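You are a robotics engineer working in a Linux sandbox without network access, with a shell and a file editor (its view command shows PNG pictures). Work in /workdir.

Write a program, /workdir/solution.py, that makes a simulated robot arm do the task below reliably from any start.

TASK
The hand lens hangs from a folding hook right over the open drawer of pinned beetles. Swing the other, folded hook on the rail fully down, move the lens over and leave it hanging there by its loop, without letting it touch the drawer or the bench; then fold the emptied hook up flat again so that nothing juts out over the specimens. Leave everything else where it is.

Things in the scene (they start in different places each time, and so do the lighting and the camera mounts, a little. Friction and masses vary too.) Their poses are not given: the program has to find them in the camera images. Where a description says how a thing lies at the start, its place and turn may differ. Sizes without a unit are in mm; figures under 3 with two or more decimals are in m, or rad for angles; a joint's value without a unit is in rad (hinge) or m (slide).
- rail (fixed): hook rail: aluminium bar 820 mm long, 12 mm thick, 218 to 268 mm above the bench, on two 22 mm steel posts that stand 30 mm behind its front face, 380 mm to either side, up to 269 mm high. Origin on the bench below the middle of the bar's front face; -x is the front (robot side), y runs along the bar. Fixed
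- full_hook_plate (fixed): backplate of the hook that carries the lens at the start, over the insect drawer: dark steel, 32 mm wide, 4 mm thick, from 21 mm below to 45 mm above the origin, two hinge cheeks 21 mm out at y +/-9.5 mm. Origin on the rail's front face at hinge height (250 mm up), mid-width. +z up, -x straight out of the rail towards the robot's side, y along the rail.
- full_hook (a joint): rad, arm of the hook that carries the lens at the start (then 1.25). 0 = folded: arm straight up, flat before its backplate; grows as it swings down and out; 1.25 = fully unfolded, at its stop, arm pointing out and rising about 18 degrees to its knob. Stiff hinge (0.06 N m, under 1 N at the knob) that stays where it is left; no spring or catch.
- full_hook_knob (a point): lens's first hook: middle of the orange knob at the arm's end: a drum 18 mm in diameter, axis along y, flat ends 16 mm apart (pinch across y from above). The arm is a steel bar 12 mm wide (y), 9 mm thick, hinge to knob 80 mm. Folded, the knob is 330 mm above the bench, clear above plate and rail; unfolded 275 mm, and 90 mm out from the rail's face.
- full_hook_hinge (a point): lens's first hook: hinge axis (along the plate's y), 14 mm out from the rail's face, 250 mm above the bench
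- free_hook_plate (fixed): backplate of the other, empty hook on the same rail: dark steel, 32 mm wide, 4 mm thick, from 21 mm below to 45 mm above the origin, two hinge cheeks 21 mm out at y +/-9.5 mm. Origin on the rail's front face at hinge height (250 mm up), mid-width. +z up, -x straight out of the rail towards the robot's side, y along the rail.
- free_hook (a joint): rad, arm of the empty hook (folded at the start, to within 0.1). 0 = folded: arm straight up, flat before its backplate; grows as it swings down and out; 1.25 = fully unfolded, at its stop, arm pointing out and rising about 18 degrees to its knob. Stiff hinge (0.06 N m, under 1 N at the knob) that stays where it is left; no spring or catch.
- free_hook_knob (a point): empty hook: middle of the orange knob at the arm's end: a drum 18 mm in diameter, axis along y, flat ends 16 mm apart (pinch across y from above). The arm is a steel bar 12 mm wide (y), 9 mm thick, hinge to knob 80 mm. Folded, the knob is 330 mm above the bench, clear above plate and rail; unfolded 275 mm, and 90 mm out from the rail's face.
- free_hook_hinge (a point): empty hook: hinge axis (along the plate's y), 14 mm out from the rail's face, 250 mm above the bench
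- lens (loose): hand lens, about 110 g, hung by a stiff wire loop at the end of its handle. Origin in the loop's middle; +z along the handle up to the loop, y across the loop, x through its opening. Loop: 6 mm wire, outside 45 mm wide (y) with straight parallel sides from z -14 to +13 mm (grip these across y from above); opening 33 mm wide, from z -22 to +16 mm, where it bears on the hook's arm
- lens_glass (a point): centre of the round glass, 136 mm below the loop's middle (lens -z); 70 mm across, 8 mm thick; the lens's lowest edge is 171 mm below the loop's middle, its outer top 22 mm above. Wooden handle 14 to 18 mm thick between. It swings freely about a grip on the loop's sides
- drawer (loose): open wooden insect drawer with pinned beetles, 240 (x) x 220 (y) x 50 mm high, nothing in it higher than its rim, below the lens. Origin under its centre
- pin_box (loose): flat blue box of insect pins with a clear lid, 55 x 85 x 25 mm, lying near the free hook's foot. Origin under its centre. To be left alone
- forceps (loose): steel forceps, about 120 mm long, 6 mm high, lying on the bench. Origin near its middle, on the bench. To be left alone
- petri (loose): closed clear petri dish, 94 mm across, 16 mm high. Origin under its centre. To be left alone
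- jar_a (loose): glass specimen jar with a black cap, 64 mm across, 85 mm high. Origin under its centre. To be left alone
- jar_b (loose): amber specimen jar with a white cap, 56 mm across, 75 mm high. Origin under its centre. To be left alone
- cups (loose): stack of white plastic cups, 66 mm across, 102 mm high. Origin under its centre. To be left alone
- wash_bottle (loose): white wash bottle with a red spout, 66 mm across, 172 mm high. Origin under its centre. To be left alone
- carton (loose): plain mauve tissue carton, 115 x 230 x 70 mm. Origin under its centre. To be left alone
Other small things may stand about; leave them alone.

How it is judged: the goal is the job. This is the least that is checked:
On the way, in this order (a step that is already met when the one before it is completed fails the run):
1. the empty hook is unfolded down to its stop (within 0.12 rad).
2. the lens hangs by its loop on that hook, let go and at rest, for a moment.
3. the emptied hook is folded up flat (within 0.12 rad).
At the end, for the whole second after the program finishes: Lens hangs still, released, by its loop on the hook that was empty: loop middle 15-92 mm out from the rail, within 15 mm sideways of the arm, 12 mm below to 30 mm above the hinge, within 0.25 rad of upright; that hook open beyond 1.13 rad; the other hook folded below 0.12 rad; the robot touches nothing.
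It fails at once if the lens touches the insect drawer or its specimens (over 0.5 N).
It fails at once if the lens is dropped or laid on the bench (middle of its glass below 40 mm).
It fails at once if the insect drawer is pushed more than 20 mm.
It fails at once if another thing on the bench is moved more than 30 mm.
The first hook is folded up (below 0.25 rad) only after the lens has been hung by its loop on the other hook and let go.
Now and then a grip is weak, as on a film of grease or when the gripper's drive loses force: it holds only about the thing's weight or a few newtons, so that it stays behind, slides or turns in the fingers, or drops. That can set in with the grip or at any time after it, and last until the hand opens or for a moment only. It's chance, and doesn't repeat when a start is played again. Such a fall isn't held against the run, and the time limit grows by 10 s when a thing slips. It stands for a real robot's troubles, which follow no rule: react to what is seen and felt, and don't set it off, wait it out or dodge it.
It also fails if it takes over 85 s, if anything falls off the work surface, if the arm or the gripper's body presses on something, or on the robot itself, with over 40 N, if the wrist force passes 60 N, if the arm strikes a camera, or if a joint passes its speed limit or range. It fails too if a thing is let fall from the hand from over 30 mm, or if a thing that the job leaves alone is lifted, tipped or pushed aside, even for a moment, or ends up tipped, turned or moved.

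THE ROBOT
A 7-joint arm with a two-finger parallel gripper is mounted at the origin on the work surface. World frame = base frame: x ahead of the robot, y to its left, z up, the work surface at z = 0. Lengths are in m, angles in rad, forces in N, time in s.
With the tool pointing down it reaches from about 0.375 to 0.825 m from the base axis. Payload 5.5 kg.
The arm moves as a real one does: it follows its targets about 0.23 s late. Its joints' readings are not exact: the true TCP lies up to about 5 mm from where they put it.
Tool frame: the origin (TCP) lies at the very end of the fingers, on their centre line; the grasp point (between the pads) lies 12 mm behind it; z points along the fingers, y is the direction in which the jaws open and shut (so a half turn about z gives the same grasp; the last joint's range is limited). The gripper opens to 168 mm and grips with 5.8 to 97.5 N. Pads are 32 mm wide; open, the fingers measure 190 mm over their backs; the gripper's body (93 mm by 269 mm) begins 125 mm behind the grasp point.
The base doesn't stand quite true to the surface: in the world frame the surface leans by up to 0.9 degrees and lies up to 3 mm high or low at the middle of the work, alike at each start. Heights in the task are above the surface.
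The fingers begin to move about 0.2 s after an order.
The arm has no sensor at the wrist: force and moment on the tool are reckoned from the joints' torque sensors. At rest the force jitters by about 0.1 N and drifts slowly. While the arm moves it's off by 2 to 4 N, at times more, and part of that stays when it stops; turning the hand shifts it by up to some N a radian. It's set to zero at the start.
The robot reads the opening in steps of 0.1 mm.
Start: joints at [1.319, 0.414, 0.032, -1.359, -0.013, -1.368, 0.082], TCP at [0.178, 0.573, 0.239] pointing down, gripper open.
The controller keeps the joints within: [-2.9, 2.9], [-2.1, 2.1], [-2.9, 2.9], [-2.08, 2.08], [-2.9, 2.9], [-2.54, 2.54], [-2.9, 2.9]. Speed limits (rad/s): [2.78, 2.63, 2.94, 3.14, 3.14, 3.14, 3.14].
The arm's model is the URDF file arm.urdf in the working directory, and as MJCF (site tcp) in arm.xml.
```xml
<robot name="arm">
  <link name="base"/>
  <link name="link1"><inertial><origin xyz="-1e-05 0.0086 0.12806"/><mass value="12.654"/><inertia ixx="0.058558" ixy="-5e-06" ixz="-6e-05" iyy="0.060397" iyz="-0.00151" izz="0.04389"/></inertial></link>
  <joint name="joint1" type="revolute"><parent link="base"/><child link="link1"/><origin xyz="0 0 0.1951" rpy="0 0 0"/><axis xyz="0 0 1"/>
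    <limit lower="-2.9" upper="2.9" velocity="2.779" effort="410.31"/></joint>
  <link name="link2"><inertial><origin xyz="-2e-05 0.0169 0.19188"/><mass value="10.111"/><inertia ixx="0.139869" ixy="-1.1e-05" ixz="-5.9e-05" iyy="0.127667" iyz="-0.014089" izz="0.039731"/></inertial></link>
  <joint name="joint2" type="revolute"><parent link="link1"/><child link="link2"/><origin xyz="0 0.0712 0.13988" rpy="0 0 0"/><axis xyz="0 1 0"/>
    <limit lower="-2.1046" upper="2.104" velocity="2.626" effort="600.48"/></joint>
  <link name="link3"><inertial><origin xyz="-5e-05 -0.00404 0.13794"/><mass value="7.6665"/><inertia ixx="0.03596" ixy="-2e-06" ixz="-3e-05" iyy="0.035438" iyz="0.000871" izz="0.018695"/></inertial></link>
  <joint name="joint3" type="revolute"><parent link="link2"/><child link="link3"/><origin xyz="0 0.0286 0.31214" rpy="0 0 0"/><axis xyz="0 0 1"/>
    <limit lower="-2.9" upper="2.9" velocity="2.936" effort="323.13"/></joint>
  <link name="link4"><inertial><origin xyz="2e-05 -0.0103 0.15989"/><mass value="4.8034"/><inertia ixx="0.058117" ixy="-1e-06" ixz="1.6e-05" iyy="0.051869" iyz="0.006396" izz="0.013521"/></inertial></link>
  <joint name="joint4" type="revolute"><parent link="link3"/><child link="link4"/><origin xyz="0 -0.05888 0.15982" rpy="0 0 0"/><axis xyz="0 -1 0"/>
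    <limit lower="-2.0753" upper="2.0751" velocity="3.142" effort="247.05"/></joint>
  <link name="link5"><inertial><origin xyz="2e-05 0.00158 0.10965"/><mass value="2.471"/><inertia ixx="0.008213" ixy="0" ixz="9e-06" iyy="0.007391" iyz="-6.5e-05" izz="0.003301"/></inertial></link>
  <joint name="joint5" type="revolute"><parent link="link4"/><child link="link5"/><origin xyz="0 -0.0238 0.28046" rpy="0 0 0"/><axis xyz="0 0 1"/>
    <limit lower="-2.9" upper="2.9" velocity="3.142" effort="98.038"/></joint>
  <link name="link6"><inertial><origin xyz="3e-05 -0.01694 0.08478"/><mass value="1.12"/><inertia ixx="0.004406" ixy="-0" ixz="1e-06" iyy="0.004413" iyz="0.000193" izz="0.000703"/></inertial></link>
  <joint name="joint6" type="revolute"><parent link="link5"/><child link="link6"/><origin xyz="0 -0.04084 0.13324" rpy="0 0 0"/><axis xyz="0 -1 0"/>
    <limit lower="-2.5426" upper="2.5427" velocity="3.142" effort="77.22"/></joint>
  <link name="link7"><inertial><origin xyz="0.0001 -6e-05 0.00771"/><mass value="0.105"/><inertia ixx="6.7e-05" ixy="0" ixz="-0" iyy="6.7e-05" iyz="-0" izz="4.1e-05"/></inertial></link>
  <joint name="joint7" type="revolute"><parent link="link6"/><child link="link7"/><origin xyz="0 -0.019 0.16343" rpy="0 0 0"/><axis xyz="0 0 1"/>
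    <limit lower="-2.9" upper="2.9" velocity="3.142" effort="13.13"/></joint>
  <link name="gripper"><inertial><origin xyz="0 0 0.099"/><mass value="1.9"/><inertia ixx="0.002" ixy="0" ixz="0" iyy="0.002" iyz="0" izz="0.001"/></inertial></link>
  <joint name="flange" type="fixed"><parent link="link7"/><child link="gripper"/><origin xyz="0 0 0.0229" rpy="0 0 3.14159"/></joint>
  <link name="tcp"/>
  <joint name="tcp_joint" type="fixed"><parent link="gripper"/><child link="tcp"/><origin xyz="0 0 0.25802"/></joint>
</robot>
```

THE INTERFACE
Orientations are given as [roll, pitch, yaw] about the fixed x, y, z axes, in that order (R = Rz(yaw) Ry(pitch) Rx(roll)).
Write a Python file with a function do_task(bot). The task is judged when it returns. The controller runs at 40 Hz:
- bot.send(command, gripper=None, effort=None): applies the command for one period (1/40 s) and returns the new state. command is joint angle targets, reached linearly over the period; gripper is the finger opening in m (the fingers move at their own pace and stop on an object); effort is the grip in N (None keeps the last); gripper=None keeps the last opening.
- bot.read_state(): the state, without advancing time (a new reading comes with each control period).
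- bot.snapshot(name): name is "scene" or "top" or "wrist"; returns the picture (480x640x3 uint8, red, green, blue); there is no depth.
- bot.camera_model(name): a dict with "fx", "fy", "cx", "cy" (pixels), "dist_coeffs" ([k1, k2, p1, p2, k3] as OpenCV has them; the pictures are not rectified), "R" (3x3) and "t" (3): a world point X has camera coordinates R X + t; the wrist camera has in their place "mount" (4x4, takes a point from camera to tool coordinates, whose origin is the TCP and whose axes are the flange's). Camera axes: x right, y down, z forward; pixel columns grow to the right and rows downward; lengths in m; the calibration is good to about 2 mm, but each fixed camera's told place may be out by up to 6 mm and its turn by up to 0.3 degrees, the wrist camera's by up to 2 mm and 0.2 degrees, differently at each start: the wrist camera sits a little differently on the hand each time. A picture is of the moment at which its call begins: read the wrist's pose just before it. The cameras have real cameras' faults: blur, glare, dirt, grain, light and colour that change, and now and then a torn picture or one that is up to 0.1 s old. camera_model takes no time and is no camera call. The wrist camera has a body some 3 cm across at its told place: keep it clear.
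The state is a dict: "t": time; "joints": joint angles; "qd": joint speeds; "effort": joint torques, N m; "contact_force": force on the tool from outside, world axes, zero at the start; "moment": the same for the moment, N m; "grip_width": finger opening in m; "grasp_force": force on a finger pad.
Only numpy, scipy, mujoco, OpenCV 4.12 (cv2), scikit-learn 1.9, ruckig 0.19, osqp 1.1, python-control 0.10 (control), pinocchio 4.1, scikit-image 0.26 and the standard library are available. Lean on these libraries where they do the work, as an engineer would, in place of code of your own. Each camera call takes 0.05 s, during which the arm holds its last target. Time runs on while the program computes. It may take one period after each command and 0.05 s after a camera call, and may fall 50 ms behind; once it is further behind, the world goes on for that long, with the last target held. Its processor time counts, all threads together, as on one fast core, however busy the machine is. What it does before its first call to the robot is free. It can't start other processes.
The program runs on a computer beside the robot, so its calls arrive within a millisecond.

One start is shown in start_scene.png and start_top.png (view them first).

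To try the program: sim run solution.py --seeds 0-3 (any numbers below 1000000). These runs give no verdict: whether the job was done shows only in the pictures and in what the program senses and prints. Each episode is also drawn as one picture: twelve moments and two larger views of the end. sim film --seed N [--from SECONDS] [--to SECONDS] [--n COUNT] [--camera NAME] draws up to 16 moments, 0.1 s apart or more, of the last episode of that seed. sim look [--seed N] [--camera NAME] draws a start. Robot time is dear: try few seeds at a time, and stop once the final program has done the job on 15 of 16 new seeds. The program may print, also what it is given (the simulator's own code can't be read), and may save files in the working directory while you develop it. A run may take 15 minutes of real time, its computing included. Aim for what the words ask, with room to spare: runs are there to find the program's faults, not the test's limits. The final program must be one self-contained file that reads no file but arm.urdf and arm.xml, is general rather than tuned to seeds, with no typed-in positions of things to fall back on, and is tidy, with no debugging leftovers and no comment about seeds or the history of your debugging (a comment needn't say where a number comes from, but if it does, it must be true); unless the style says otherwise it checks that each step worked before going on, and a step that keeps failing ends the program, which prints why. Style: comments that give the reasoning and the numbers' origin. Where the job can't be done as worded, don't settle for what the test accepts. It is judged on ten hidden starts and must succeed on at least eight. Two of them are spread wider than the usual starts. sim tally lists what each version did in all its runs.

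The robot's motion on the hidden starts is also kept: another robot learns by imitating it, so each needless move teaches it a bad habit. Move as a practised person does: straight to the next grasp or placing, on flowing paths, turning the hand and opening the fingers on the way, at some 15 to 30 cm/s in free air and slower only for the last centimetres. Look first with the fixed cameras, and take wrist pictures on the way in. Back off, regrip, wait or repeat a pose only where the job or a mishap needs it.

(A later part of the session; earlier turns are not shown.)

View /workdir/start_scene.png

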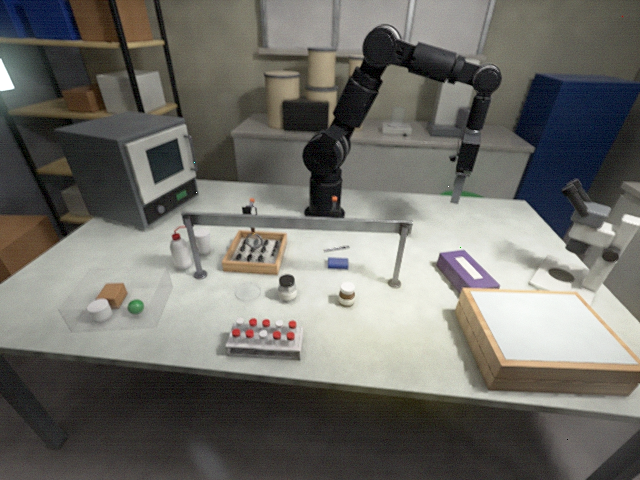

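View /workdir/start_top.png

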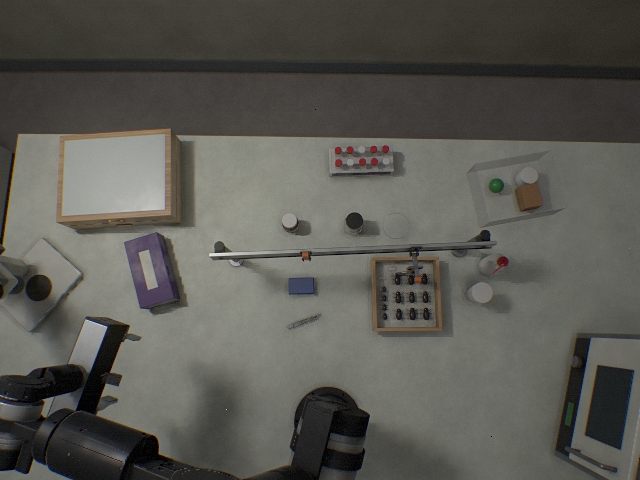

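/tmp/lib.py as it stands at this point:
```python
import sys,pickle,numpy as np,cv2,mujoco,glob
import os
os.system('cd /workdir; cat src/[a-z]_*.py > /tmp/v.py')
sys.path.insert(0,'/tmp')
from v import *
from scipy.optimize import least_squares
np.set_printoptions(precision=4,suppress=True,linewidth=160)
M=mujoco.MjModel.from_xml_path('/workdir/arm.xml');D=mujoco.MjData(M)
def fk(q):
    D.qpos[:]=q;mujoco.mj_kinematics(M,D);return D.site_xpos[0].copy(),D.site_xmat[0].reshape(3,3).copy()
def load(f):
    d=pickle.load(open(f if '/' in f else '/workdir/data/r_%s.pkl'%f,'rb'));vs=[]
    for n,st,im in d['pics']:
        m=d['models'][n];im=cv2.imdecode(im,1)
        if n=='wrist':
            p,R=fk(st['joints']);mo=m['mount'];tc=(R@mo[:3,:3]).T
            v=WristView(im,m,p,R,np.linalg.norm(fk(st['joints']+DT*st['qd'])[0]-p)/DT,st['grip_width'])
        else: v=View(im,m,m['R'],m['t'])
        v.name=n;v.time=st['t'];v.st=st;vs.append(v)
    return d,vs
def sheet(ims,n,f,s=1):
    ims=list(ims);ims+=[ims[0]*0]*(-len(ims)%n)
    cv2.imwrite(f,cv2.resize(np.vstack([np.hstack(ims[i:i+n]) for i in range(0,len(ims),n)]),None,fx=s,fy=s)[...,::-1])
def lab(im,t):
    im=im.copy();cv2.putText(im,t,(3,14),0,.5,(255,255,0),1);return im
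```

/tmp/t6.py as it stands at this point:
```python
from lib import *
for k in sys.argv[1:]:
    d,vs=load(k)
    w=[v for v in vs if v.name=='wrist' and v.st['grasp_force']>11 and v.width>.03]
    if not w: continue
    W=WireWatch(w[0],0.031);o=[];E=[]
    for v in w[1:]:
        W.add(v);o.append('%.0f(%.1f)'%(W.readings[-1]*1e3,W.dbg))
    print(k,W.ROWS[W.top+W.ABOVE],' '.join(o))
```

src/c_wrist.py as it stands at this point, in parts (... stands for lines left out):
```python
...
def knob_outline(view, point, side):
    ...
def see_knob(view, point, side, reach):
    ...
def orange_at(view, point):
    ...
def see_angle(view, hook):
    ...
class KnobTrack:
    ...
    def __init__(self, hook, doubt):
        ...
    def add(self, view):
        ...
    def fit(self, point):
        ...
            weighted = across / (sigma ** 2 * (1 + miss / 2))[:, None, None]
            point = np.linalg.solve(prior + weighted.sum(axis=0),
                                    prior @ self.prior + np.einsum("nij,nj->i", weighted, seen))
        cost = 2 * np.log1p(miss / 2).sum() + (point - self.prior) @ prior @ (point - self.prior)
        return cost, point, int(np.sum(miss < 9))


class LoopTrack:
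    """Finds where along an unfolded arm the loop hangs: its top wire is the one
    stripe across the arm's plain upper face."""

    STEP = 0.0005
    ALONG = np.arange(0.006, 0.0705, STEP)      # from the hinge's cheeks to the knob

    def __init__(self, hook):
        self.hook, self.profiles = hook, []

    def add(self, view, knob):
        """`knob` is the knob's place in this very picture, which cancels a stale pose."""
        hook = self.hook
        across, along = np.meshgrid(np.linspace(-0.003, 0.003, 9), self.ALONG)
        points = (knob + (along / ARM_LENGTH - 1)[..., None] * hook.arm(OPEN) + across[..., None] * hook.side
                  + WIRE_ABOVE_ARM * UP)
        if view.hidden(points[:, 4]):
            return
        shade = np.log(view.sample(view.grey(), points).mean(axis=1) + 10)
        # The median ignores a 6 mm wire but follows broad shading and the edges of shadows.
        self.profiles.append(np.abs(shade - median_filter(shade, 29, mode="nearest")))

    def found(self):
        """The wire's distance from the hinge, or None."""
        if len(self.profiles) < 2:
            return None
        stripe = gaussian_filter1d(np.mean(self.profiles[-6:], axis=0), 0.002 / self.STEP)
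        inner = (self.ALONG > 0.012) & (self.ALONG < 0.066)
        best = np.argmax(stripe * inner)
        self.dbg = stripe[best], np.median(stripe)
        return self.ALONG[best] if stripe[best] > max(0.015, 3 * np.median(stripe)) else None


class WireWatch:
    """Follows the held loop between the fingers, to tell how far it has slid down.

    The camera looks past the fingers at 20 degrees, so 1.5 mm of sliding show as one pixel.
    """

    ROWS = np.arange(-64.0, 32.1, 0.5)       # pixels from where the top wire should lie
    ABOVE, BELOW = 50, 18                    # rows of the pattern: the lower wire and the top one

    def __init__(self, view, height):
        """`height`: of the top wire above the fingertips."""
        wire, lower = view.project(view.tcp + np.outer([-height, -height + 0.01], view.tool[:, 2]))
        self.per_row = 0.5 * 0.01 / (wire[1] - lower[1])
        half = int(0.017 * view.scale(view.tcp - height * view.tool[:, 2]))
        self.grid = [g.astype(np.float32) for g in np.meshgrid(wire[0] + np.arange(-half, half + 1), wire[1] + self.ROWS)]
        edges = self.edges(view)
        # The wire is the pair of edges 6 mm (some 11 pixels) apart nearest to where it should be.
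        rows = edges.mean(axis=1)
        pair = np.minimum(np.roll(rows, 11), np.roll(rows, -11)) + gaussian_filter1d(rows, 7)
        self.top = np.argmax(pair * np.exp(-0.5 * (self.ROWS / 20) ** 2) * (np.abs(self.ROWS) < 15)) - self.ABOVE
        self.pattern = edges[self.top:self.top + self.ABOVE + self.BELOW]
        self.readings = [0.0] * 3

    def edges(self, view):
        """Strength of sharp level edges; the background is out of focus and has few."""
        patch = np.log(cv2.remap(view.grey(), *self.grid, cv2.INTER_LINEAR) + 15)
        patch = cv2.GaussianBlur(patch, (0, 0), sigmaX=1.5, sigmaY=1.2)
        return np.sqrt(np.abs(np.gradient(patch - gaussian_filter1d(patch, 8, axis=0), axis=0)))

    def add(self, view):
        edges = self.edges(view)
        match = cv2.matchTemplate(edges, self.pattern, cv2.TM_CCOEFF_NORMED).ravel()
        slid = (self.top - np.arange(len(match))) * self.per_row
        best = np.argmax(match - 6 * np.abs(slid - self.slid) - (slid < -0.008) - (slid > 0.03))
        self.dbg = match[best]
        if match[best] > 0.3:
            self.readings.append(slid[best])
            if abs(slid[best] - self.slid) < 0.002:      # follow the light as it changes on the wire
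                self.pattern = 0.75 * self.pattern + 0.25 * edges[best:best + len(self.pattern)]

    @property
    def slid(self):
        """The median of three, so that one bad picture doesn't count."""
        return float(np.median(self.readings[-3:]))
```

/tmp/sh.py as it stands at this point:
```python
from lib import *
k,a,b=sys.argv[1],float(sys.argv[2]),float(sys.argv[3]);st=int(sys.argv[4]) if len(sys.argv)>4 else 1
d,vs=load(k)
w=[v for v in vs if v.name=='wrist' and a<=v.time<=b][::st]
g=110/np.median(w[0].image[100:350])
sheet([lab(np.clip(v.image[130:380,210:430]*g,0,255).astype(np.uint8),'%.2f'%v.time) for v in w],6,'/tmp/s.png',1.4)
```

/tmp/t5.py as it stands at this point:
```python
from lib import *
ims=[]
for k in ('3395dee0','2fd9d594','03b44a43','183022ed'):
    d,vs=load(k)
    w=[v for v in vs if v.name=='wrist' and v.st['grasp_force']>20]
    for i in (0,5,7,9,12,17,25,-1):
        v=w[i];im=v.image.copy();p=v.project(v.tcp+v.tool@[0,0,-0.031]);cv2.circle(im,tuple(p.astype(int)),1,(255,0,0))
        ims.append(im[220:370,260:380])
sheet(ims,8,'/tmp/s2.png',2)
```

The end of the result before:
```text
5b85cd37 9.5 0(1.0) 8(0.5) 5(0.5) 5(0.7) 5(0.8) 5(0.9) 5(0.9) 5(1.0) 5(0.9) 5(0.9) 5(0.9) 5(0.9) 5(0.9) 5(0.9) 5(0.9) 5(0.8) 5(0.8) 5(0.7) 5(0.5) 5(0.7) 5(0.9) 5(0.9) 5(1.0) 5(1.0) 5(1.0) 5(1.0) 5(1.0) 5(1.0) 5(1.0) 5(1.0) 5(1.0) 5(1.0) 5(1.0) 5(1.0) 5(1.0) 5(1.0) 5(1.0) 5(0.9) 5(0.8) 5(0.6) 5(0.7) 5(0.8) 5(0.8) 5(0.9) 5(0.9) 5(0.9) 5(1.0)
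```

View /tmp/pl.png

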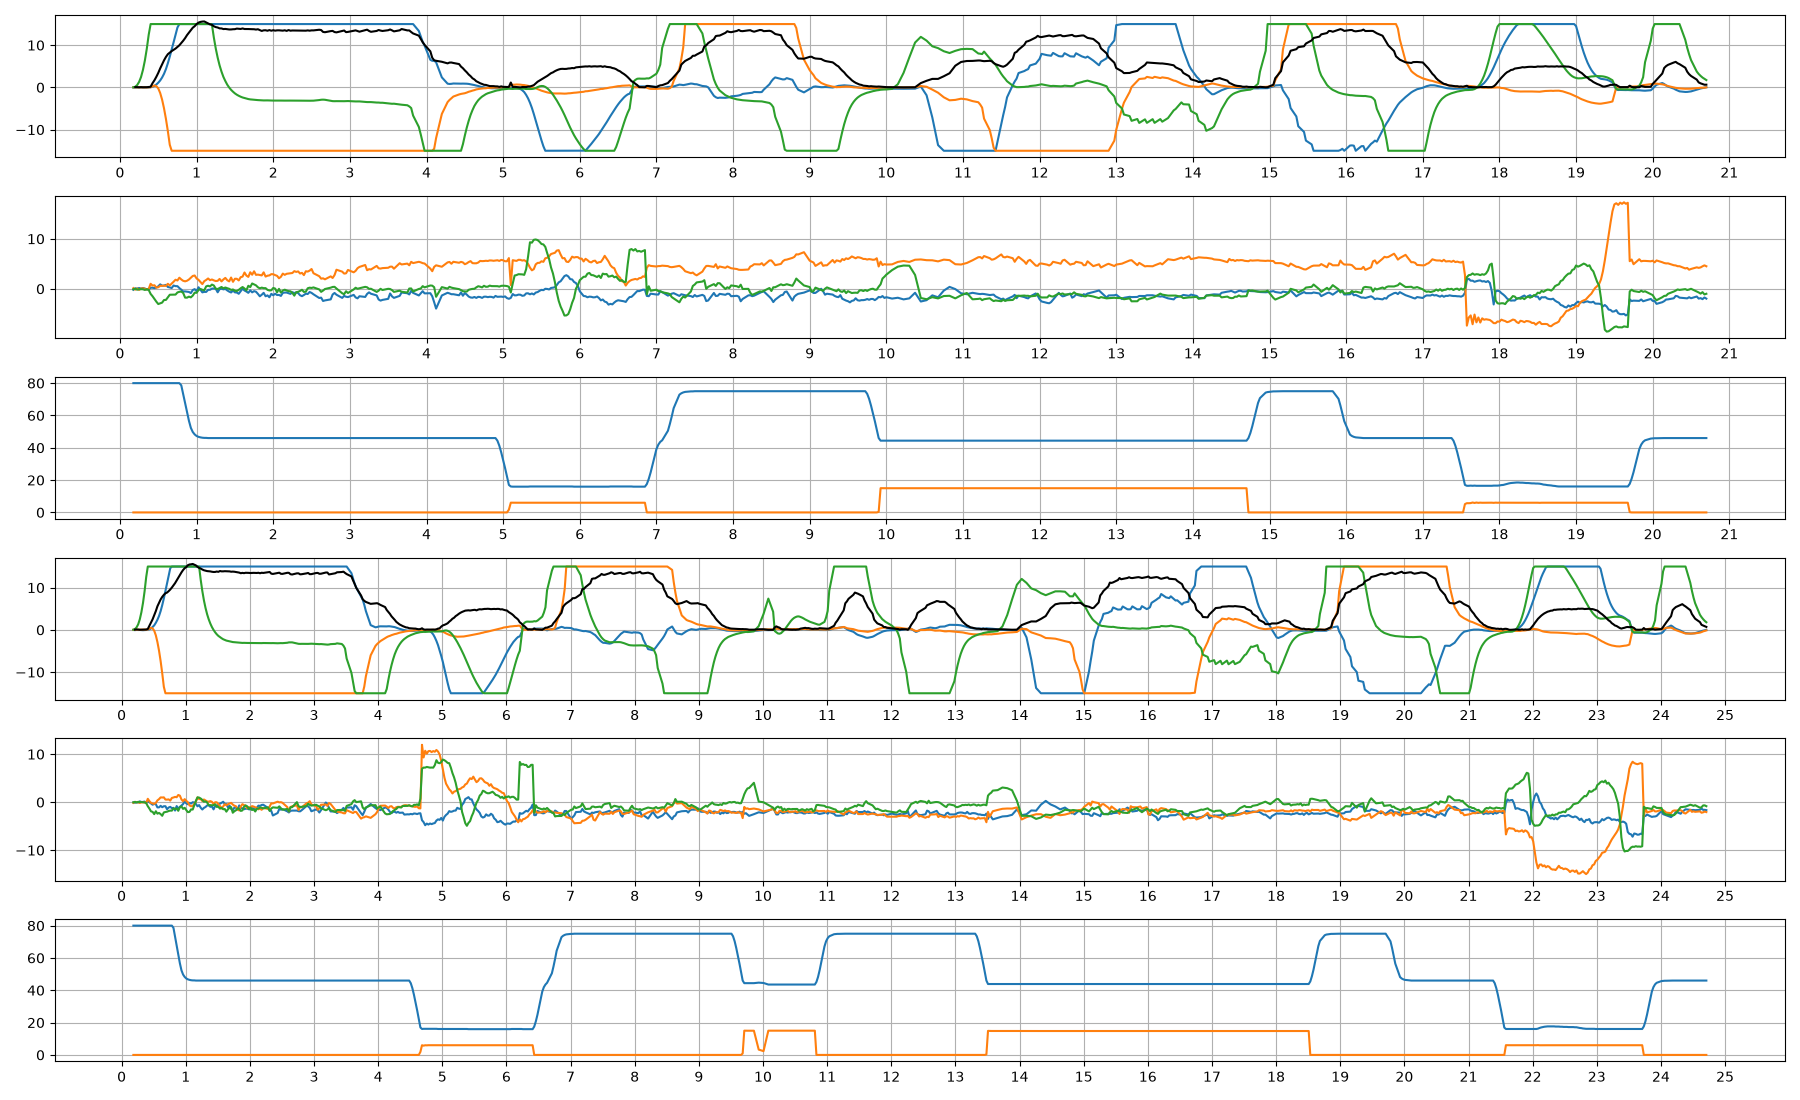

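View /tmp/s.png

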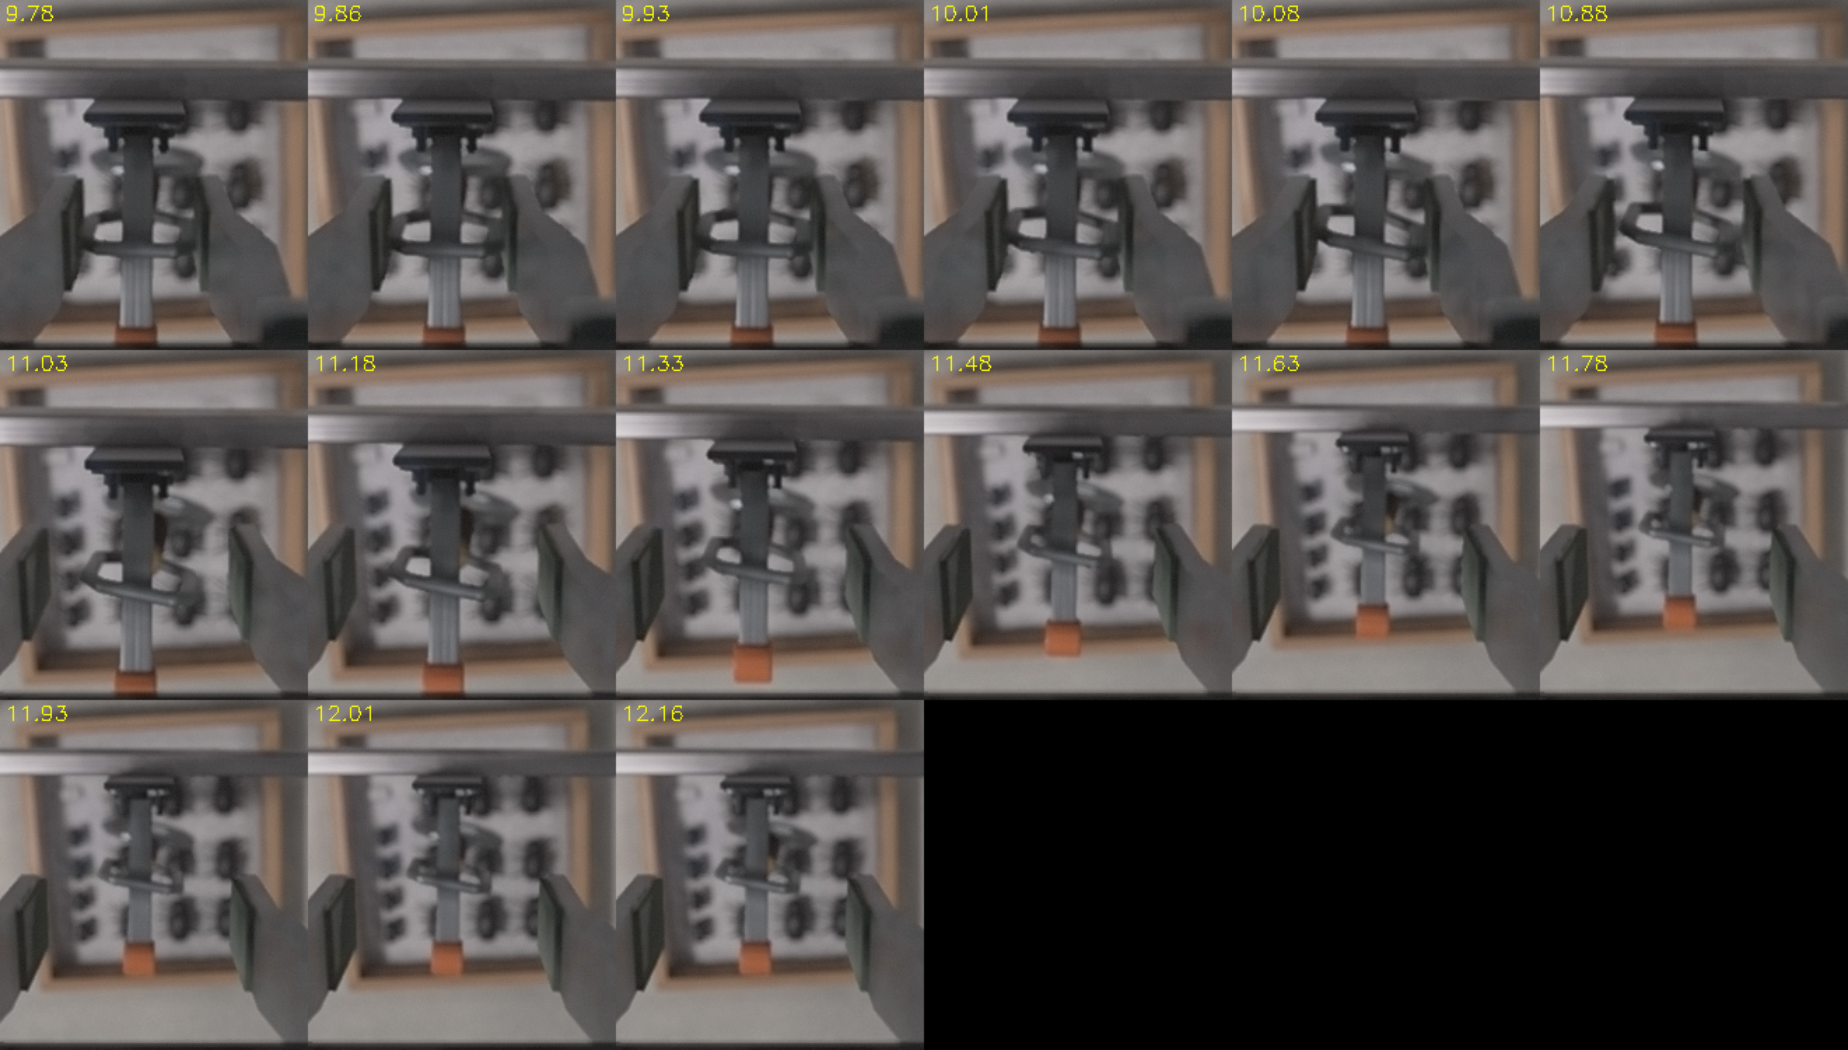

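```bash
cd /workdir; python - <<'E'
p='/workdir/src/c_wrist.py';s=open(p).read()
a=s.index('class LoopTrack');b=s.index('class WireWatch')
s=s[:a]+'''class LoopTrack:
    """Finds the loop on an unfolded arm: its top wire is the one stripe across the arm's plain upper face."""

    STEP = 0.0005
    ALONG = np.arange(0.006, 0.0705, STEP)      # from the hinge's cheeks to the knob
    ACROSS = np.linspace(-0.013, 0.013, 27)     # the straight part of the top wire
    TWISTS = np.linspace(-0.5, 0.5, 41)

    def __init__(self, hook):
        self.hook, self.stripes, self.slants = hook, [], []
        self.along, self.twist = None, 0.0      # the wire's distance from the hinge, and its turn about z

    def add(self, view, knob):
        """`knob` is the knob's place in this very picture, which cancels a stale pose."""
        hook = self.hook
        across, along = np.meshgrid(self.ACROSS, self.ALONG)
        points = (knob + (along / ARM_LENGTH - 1)[..., None] * hook.arm(OPEN) + across[..., None] * hook.side
                  + WIRE_ABOVE_ARM * UP)
        if view.hidden(points[::8, 13]):
            return
        patch = np.log(view.sample(view.grey(), points) + 10)
        # The median ignores a 6 mm wire but follows broad shading and the edges of shadows.
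        shade = patch[:, 10:17].mean(axis=1)
        self.stripes.append(np.abs(shade - median_filter(shade, 29, mode="nearest")))
        # Averaged along the wire's own slant, its edges stay sharpest.
        edges = gaussian_filter1d(patch, 1.5, axis=0, order=2)
        rows, columns = np.indices(patch.shape, dtype=np.float32)
        slanted = [cv2.remap(edges, columns, rows + np.float32(np.tan(twist) / self.STEP * across), cv2.INTER_LINEAR)
                   for twist in self.TWISTS]
        self.slants.append(np.mean(slanted, axis=2) ** 2)

        stripe = gaussian_filter1d(np.mean(self.stripes[-6:], axis=0), 0.002 / self.STEP)
        best = np.argmax(stripe * ((self.ALONG > 0.012) & (self.ALONG < 0.066)))
        self.dbg = stripe[best], np.median(stripe)
        self.along = None
        if len(self.stripes) >= 2 and stripe[best] > max(0.015, 3 * np.median(stripe)):
            self.along = self.ALONG[best]
            sharp = np.sum(self.slants[-6:], axis=0)[:, best - 12:best + 13].sum(axis=1)
            self.twist = self.TWISTS[np.argmax(gaussian_filter1d(sharp, 1))]


'''+s[b:]
open(p,'w').write(s)
p='/workdir/src/e_task.py';s=open(p).read()
s=s.replace(".found()",".along").replace(".profiles",".stripes")
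open(p,'w').write(s)
E
cat > /tmp/t7.py <<'E'
from lib import *
import time
ims=[]
for f in sorted(glob.glob('/workdir/data/r_*.pkl'),key=os.path.getmtime):
    d,vs=load(f);free,full=find_hooks(vs[0],vs[1]);w=vs[2:]
    g=[v for v in w if v.st['grasp_force']>11 and v.width>.03];t0=g[0].time;t1=g[-1].time
    K=KnobTrack(full,.012);L=LoopTrack(full);o=[]
    for v in w:
        if t0-3<v.time<t0:
            t=time.time();k=K.add(v)
            if k is not None:
                L.add(v,k);o.append('%.0f/%.2f'%((L.along or 0)*1e3,L.twist));last=v
            t=time.time()-t
    print(f[-12:-4],o,'%.3f'%t)
    im=last.image.copy();c=full.axis(L.along)+WIRE_ABOVE_ARM*UP;dv=Rotation.from_rotvec(UP*L.twist).apply(full.side)
    im=cv2.resize(im[220:340,260:380],None,fx=3,fy=3)
    for sg in(-1,1): cv2.circle(im,tuple(((last.project(c+sg*.013*dv)-(260,220)+.5)*3).astype(int)),2,(255,0,0),-1)
    ims.append(im)
    free.angle=OPEN;K=KnobTrack(free,.012)
    for v in w:
        if 6<v.time<t1 and v.st['grasp_force']<1 : K.add(v)
    P=np.array([fk(s[3]['joints'])[0] for s in d['steps'] if t0<s[3]['t']<t1])
    for h in (full,free):
        Q=P[np.abs((P-h.hinge)@h.side)<.05];al=np.array([h.along(p) for p in Q]);r=[]
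        for s in (.095,.08):
            p=Q[np.argmin(np.abs(al-s))];e=p-(h.axis(h.along(p))+(WIRE_Z-OPENING_Z-.033)*UP);r+=[e@h.side*1e3,e[2]*1e3]
        print('    thread err',np.round(r,1))
sheet(ims,4,'/tmp/s.png')
E
python /tmp/t7.py
```

View /tmp/s.png

```text
2fd9d594 ['0/0.00', '45/0.03', '45/0.03', '45/0.03', '45/0.03', '45/0.00', '45/0.00', '45/0.00', '45/0.00'] 0.014
    thread err [-0.7  2.9 -1.2  2.9]
    thread err [ 0.   1.8 -0.3  2.2]
183022ed ['0/0.00', '42/0.00', '43/0.00', '42/0.00', '42/0.00', '39/0.00', '38/0.00', '38/0.00'] 0.010
    thread err [-0.7  2.5 -1.8  2.6]
    thread err [1.3 2.1 1.  2.3]
03b44a43 ['0/0.00', '43/-0.05', '43/-0.05', '43/-0.05', '40/-0.05', '41/-0.05', '41/-0.05', '41/-0.05', '41/-0.05'] 0.013
    thread err [-1.2  3.1 -2.   3.1]
    thread err [-0.5  1.6 -0.3  2. ]
3395dee0 ['0/0.00', '42/0.00', '42/0.00', '42/-0.02', '42/-0.02', '42/-0.02', '42/-0.02', '41/-0.02', '45/-0.02'] 0.011
    thread err [-0.6  2.5 -1.   2.5]
    thread err [-0.1  2.2 -0.3  2.4]
51510c59 ['0/0.00', '37/-0.02', '37/-0.02', '37/0.00', '36/0.00', '36/0.00', '37/0.00', '37/0.00'] 0.014
    thread err [-0.1  1.  -0.3  1. ]
    thread err [ 0.5 -0.9  0.5 -0.6]
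2eb8fe3d ['0/0.00', '45/0.00', '45/0.00', '44/0.00', '44/0.00', '44/0.00', '44/0.00', '44/0.00'] 0.014
    thread err [-0.9  1.2 -0.7  0.8]
    thread err [-0.1 -1.3 -0.3 -1.3]
3d4946fd ['0/0.00', '38/0.18', '38/0.18', '39/0.12', '40/0.05', '41/0.03', '41/0.03', '42/0.03'] 0.012
    thread err [ 0.1  1.  -0.   1. ]
    thread err [0.2 1.7 0.2 2. ]
5b85cd37 ['0/0.00', '39/-0.05', '39/-0.05', '39/-0.05', '38/-0.05', '37/-0.05', '37/-0.02', '37/-0.02'] 0.007
    thread err [-0.4 -0.1 -0.8  0. ]
    thread err [0.1 0.8 0.2 1.3]
```

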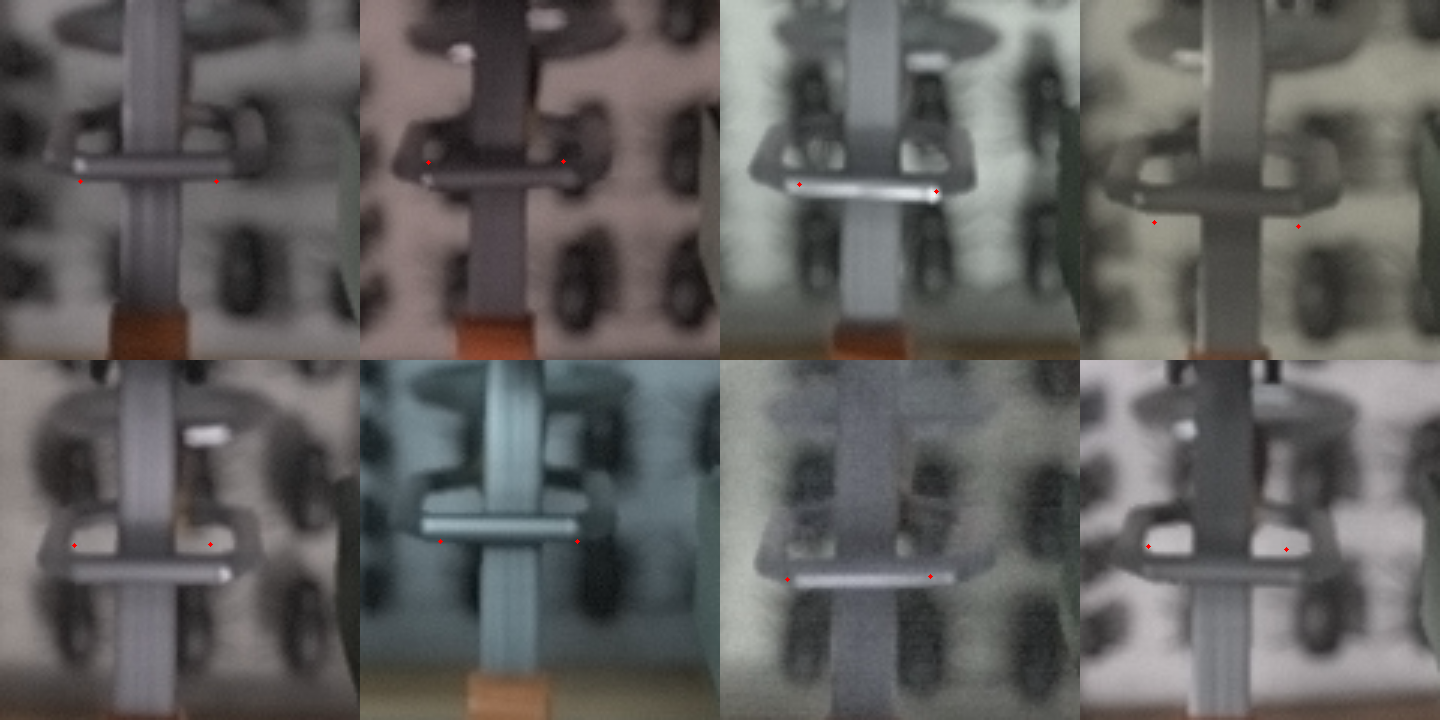

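```bash
cd /workdir; python - <<'E'
p='/workdir/src/c_wrist.py';s=open(p).read()
s=s.replace('''            self.along = self.ALONG[best]
            sharp = np.sum(self.slants[-6:], axis=0)[:, best - 12:best + 13].sum(axis=1)
            self.twist = self.TWISTS[np.argmax(gaussian_filter1d(sharp, 1))]
''','''            # The stripe includes the wire's shadow; the long edges nearby are the wire's own.
            near = slice(best - 12, best + 13)
            sharp = np.sum(self.slants[-6:], axis=0)
            slant = np.argmax(gaussian_filter1d(sharp[:, near].sum(axis=1), 1))
            middle = np.argmax(gaussian_filter1d(np.sqrt(sharp[slant]), 0.002 / self.STEP)[near])
            self.along, self.twist = self.ALONG[near][middle], self.TWISTS[slant]
''').replace("(self.ALONG > 0.012) & (self.ALONG < 0.066)","(self.ALONG > 0.013) & (self.ALONG < 0.066)")
open(p,'w').write(s)
E
python /tmp/t7.py | grep -v thread
cat > /tmp/t8.py <<'E'
from lib import *
ims=[]
for k in sys.argv[1:]:
    d,vs=load(k);free,full=find_hooks(vs[0],vs[1]);w=vs[2:];free.angle=OPEN
    t1=[v for v in w if v.st['grasp_force']>11 and v.width>.03][-1].time
    K=KnobTrack(free,.012)
    for v in w:
        if 6<v.time<t1 and v.st['grasp_force']<1 : K.add(v)
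    ww=[v for v in w if v.time>t1]
    y,x=np.meshgrid(np.arange(-.05,.05,.0008),np.arange(-.05,.05,.0008))
    P=free.axis(.046)-.15*UP+y[...,None]*free.side+x[...,None]*free.out
    sel=ww[:12]+ww[-12:]
    ims+=[lab(v.sample(v.image,P),'%.1f'%(v.time-t1)) for v in sel]
sheet(ims,12,'/tmp/s2.png',1.2)
E
python /tmp/t8.py 51510c59 5b85cd37 2eb8fe3d 3d4946fd
```

View /tmp/s.png

View /tmp/s2.png

```text
2fd9d594 ['0/0.00', '42/0.03', '42/0.03', '42/0.03', '42/0.03', '42/0.00', '42/0.00', '42/0.00', '42/0.00'] 0.014
183022ed ['0/0.00', '42/0.00', '42/0.00', '42/0.00', '42/0.00', '42/0.00', '41/0.00', '41/0.00'] 0.008
03b44a43 ['0/0.00', '42/-0.05', '42/-0.05', '42/-0.05', '40/-0.05', '40/-0.05', '40/-0.05', '41/-0.05', '41/-0.05'] 0.013
3395dee0 ['0/0.00', '41/0.00', '41/0.00', '41/-0.02', '41/-0.02', '41/-0.02', '41/-0.02', '40/-0.02', '41/-0.02'] 0.015
51510c59 ['0/0.00', '40/-0.02', '40/-0.02', '39/0.00', '39/0.00', '39/0.00', '39/0.00', '40/0.00'] 0.008
2eb8fe3d ['0/0.00', '42/0.00', '42/0.00', '41/0.00', '41/0.00', '41/0.00', '41/0.00', '41/0.00'] 0.016
3d4946fd ['0/0.00', '37/0.18', '37/0.18', '39/0.12', '41/0.05', '41/0.03', '42/0.03', '43/0.03'] 0.011
5b85cd37 ['0/0.00', '41/-0.05', '41/-0.05', '41/-0.05', '41/-0.05', '40/-0.05', '40/-0.02', '40/-0.02'] 0.007
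```

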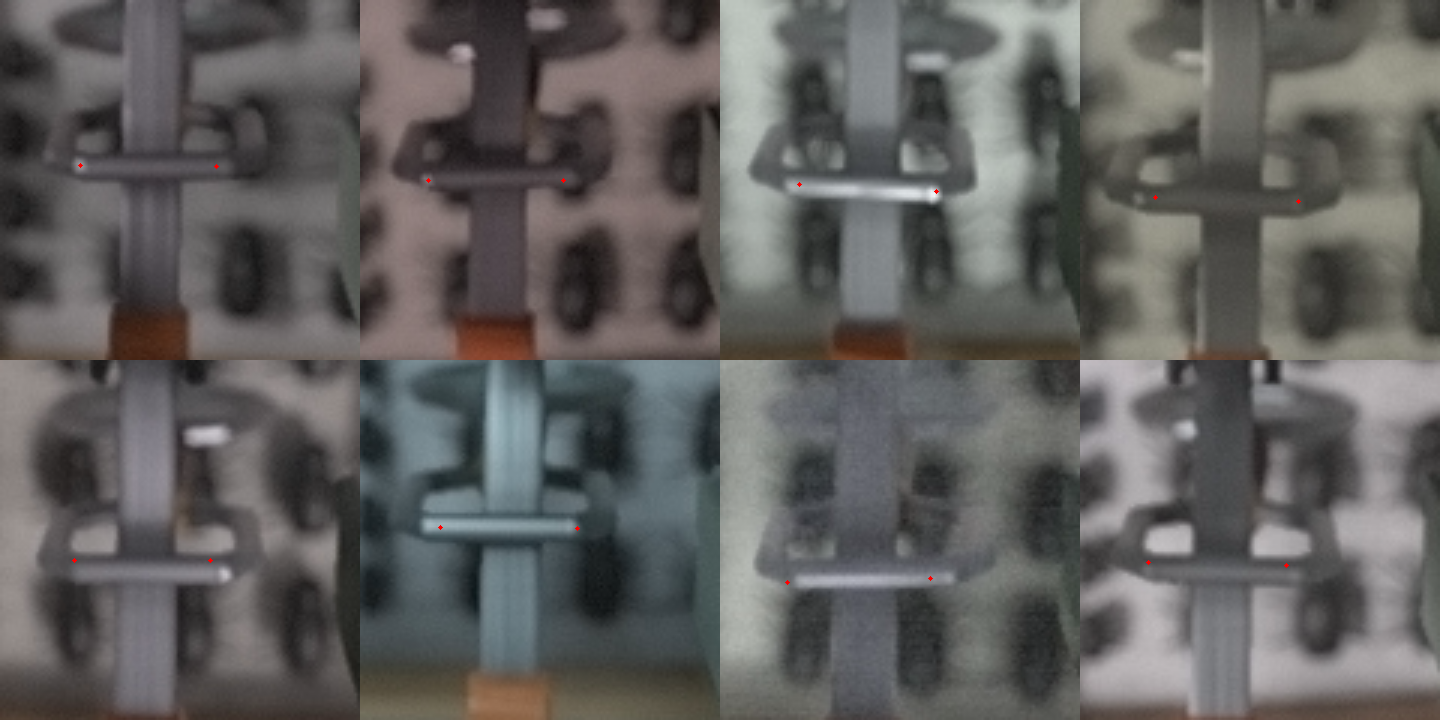

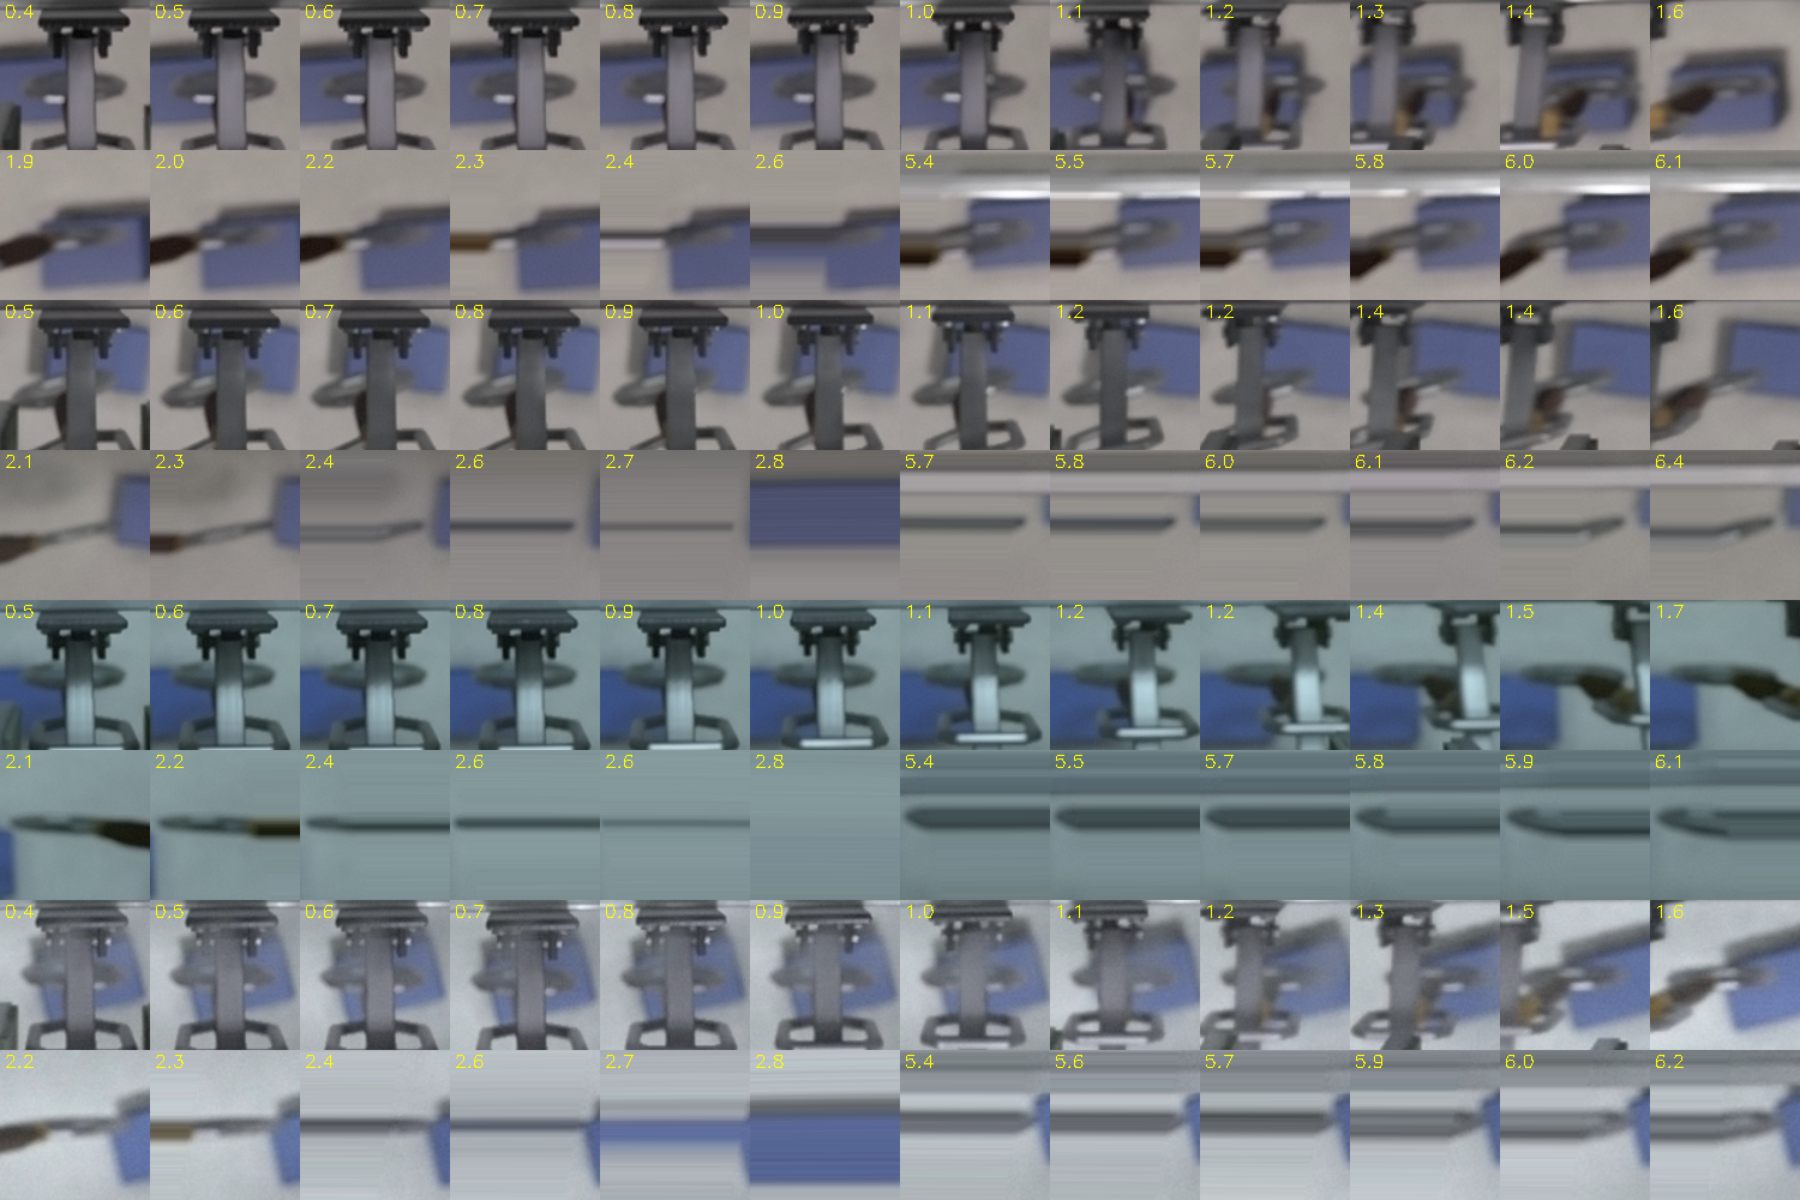

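```bash
cd /workdir; python - <<'E'
p='/workdir/src/c_wrist.py';s=open(p).read()
s=s.replace('''class LoopTrack:''','''TWISTS = np.linspace(-0.6, 0.6, 49)      # turns of the loop about the vertical


def slanted_edges(patch, rows_per_column):
    """Sharpness, by twist and row, of a patch averaged along slanting lines: a wire's
    edges stay sharpest along its own slant."""
    edges = gaussian_filter1d(patch, 1.5, axis=0, order=2)
    rows, columns = np.indices(patch.shape, dtype=np.float32)
    drop = rows_per_column * (columns - columns.mean())
    return np.mean([cv2.remap(edges, columns, np.float32(rows + np.tan(twist) * drop), cv2.INTER_LINEAR)
                    for twist in TWISTS], axis=2) ** 2


class LoopTrack:''')
s=s.replace("    TWISTS = np.linspace(-0.5, 0.5, 41)\n","").replace("self.TWISTS","TWISTS")
a=s.index("        # Averaged along the wire's own");b=s.index("\n        stripe = gaussian")
s=s[:a]+"        self.slants.append(slanted_edges(patch, 0.001 / self.STEP))\n"+s[b:]
s=s[:s.index('class WireWatch')]+'''class WireWatch:
    """Follows the held loop between the fingers, to tell how far it has slid down and turned.

    The camera looks past the fingers at 20 degrees, so 1.5 mm of sliding show as one pixel.
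    """

    ROWS = np.arange(-64.0, 32.1, 0.5)       # pixels from where the top wire should lie
    ABOVE, BELOW = 50, 18                    # rows of the pattern: the lower wire and the top one

    def __init__(self, view, height):
        """`height`: of the top wire above the fingertips."""
        wire = view.tcp - height * view.tool[:, 2]
        self.pixel = view.project(wire)
        self.per_row = 0.5 * 0.01 / (self.pixel[1] - view.project(wire + 0.01 * view.tool[:, 2])[1])
        half = int(0.017 * view.scale(wire))
        self.columns, self.rows = np.meshgrid(np.arange(-half, half + 1), self.ROWS)
        self.slides, self.turns, self.seen = [0.0] * 3, [], True
        edges = self.edges(view, np.argmin(np.abs(self.ROWS)))
        self.turns *= 3
        # The wire is the pair of edges 6 mm (some 11 pixels) apart nearest to where it should be.
        rows = edges.mean(axis=1)
        pair = np.minimum(np.roll(rows, 11), np.roll(rows, -11)) + gaussian_filter1d(rows, 7)
        self.top = np.argmax(pair * np.exp(-0.5 * (self.ROWS / 20) ** 2) * (np.abs(self.ROWS) < 15)) - self.ABOVE
        self.pattern = edges[self.top:self.top + self.ABOVE + self.BELOW]

    def edges(self, view, row):
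        """Notes the turn of the wire near this row and returns, with the turn taken out, the
        strength of sharp level edges. The background is out of focus and has few."""
        grey = view.grey()

        def patch(twist):
            u, v = self.pixel[0] + self.columns, self.pixel[1] + self.rows - np.tan(twist) * self.columns
            return np.log(cv2.remap(grey, np.float32(u), np.float32(v), cv2.INTER_LINEAR) + 15)

        sharp = slanted_edges(patch(0)[:, 8:-8], -2)[:, row - 26:row + 27].sum(axis=1)
        self.turns.append(TWISTS[np.argmax(gaussian_filter1d(sharp, 1))])
        level = cv2.GaussianBlur(patch(self.twist), (0, 0), sigmaX=1.5, sigmaY=1.2)
        return np.sqrt(np.abs(np.gradient(level - gaussian_filter1d(level, 8, axis=0), axis=0)))

    def add(self, view):
        edges = self.edges(view, self.top + self.ABOVE - int(self.slid / self.per_row))
        match = cv2.matchTemplate(edges, self.pattern, cv2.TM_CCOEFF_NORMED).ravel()
        slid = (self.top - np.arange(len(match))) * self.per_row
        best = np.argmax(match - 6 * np.abs(slid - self.slid) - (slid < -0.008) - (slid > 0.03))
        self.dbg = match[best]
        self.seen = match[best] > 0.35
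        if self.seen:
            self.slides.append(slid[best])
            if abs(slid[best] - self.slid) < 0.002:      # follow the light as it changes on the wire
                self.pattern = 0.75 * self.pattern + 0.25 * edges[best:best + len(self.pattern)]

    # Medians, so that one bad picture doesn't count.
    @property
    def slid(self):
        return float(np.median(self.slides[-3:]))

    @property
    def twist(self):
        return float(np.median(self.turns[-3:]))


'''
open(p,'w').write(s)
E
cat > /tmp/t6.py <<'E'
from lib import *
import time
for f in sorted(glob.glob('/workdir/data/r_*.pkl'),key=os.path.getmtime):
    if len(sys.argv)>1 and f[-12:-4] not in sys.argv: continue
    d,vs=load(f)
    w=[v for v in vs if v.name=='wrist' and v.st['grasp_force']>9 and v.width>.03]
    if not w: continue
    W=WireWatch(w[0],0.033);o=[];E=[];t=time.time()
    for v in w[1:]:
        W.add(v);o.append('%.0f/%.0f(%.0f)'%(W.slides[-1]*1e3,W.turns[-1]*100,W.dbg*10))
    print(f[-12:-4],'%.3f'%((time.time()-t)/len(w)),W.ROWS[W.top+W.ABOVE],' '.join(o))
E
python /tmp/t6.py
```

```text
2fd9d594 0.014 -8.5 0/0(10) 0/0(10) 0/0(10) 0/0(9) 0/0(8) 0/0(8) 0/0(8) 0/0(8) 0/0(8) 0/0(8) 0/0(8) 0/0(9) 0/0(9) 0/0(9) 0/0(10) 0/0(10) 0/0(10) 0/0(10) 0/0(10) 0/0(10) 0/0(10) 0/0(10) 5/0(8) 5/0(8) 5/0(9) 5/0(8) 5/-3(7) 5/0(9) 5/0(9)
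183022ed 0.014 5.0 0/0(9) 0/0(9) 0/0(9) 0/0(8) 0/0(7) 0/0(7) 0/0(7) 0/0(6) 0/0(6) 0/0(5) 0/0(7) 0/0(8) 0/0(9) 0/0(9) 0/0(9) 0/0(9) 0/0(9) 0/0(10) 0/0(10) 0/0(10) 0/0(10) 0/0(10) 0/0(10) 0/0(10) 0/0(8) 0/0(7) 0/0(9)
03b44a43 0.014 -2.5 0/-5(10) 0/-5(10) 0/-5(10) 0/-5(9) 0/-5(9) 0/-5(8) 0/-5(7) 0/-5(8) 0/-5(6) 0/-5(7) 0/-5(9) 0/-5(9) 0/-5(9) 0/-5(9) 0/-5(9) 0/-5(9) 0/-5(9) 0/-5(9) 0/-5(8) 0/-5(9) 0/-5(9) 0/-5(9) 0/-5(9) 0/-5(10) 0/-5(10) 0/-5(8) 0/-5(5) 0/-5(8) 0/-5(9)
3395dee0 0.013 -9.5 0/-3(10) 0/-3(10) 0/-3(10) 0/-3(9) 0/-3(9) 0/-3(7) 0/-20(8) 0/-3(7) 0/-3(6) 0/-3(8) 0/-3(7) 0/-3(7) 0/-3(8) 0/-3(8) 0/-3(9) 0/-3(10) 0/-3(10) 0/-3(10) 0/-3(10) 0/-3(10) 0/-3(10) 0/-3(10) 0/-3(10) 0/-3(10) 0/-3(9) 0/-3(6) 0/-3(7) 0/-3(9)
51510c59 0.015 7.5 0/-3(10) 0/-3(10) 0/-3(10) 0/-3(10) 0/-3(10) 0/-3(10) 0/-3(8) 0/-3(8) 0/-3(8) 0/-3(8) 0/-3(9) 0/-5(8) 0/-3(8) 0/-3(7) 0/-3(8) -1/-3(5) -1/-3(7) -1/-3(8) -1/-3(9) -1/-3(10) -1/-3(10) -1/-3(10) -1/-3(10) -1/-3(10) -1/-3(10) -1/-3(10) -1/-3(10) -1/-3(10) -1/-3(10) -1/-3(10) -1/-3(10) -1/-3(10) -1/-3(10) -1/-3(9) -1/-3(9) -1/-3(7) -1/-3(7) -1/-3(8) -1/-3(9) -1/-3(10) -1/-3(10) -1/-3(10) -1/-3(10)
2eb8fe3d 0.014 -3.5 0/0(10) 0/0(10) 0/0(10) 0/0(10) 0/0(10) 0/0(10) 0/0(9) 0/0(9) 0/0(9) 0/0(10) 0/0(9) 0/0(9) 0/0(9) 0/0(9) 0/0(8) 0/0(9) 0/0(9) 0/0(9) 0/0(9) 0/0(10) 0/0(10) 0/0(10) 0/0(10) 0/0(10) 0/0(10) 0/0(10) 0/0(10) 0/0(10) 0/0(10) 0/0(10) 0/0(10) 0/0(10) 0/0(10) 0/0(9) 0/0(8) 0/0(9) 0/0(9) 0/0(9) 0/0(10) 0/0(10) 0/0(10) 0/0(10) 0/0(10)
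3d4946fd 0.015 -3.0 0/0(9) 0/0(9) 0/0(9) 0/0(9) 0/0(9) 0/0(9) 0/0(9) 0/0(9) 0/0(9) 0/0(9) 0/0(9) 0/0(7) 0/0(8) 0/0(8) 0/0(8) 0/0(6) 0/0(6) 0/0(7) 0/0(8) 0/0(9) 0/0(9) 0/0(9) 0/0(9) 0/0(9) 0/0(9) 0/0(9) 0/0(10) 0/0(10) 0/0(9) 0/0(10) 0/0(10) 0/0(9) 0/0(9) 0/0(9) 0/0(8) 0/0(7) 0/0(8) 0/0(9) 0/0(9) 0/0(10) 0/0(10) 0/0(10) 0/0(10)
5b85cd37 0.015 7.5 0/-5(10) 8/-20(5) 0/-23(7) 0/-23(9) 0/-23(9) 0/-23(9) 0/-23(10) 0/-23(10) 0/-23(9) 0/-23(9) 0/-23(9) 0/-23(9) 0/-23(9) 0/-23(9) 0/-23(9) 0/-23(8) 0/-23(8) 0/-20(7) 0/-23(5) 0/-23(7) 0/-23(9) 0/-23(9) 0/-23(10) 0/-23(10) 0/-23(10) 0/-23(10) 0/-23(10) 0/-23(10) 0/-23(10) 0/-23(10) 0/-23(10) 0/-23(10) 0/-23(10) 0/-23(10) 0/-23(10) 0/-23(10) 0/-23(10) 0/-23(10) 0/-23(8) 0/-23(7) 0/-23(6) 0/-23(7) 0/-23(8) 0/-23(9) 0/-23(9) 0/-23(9) 0/-23(10)
```

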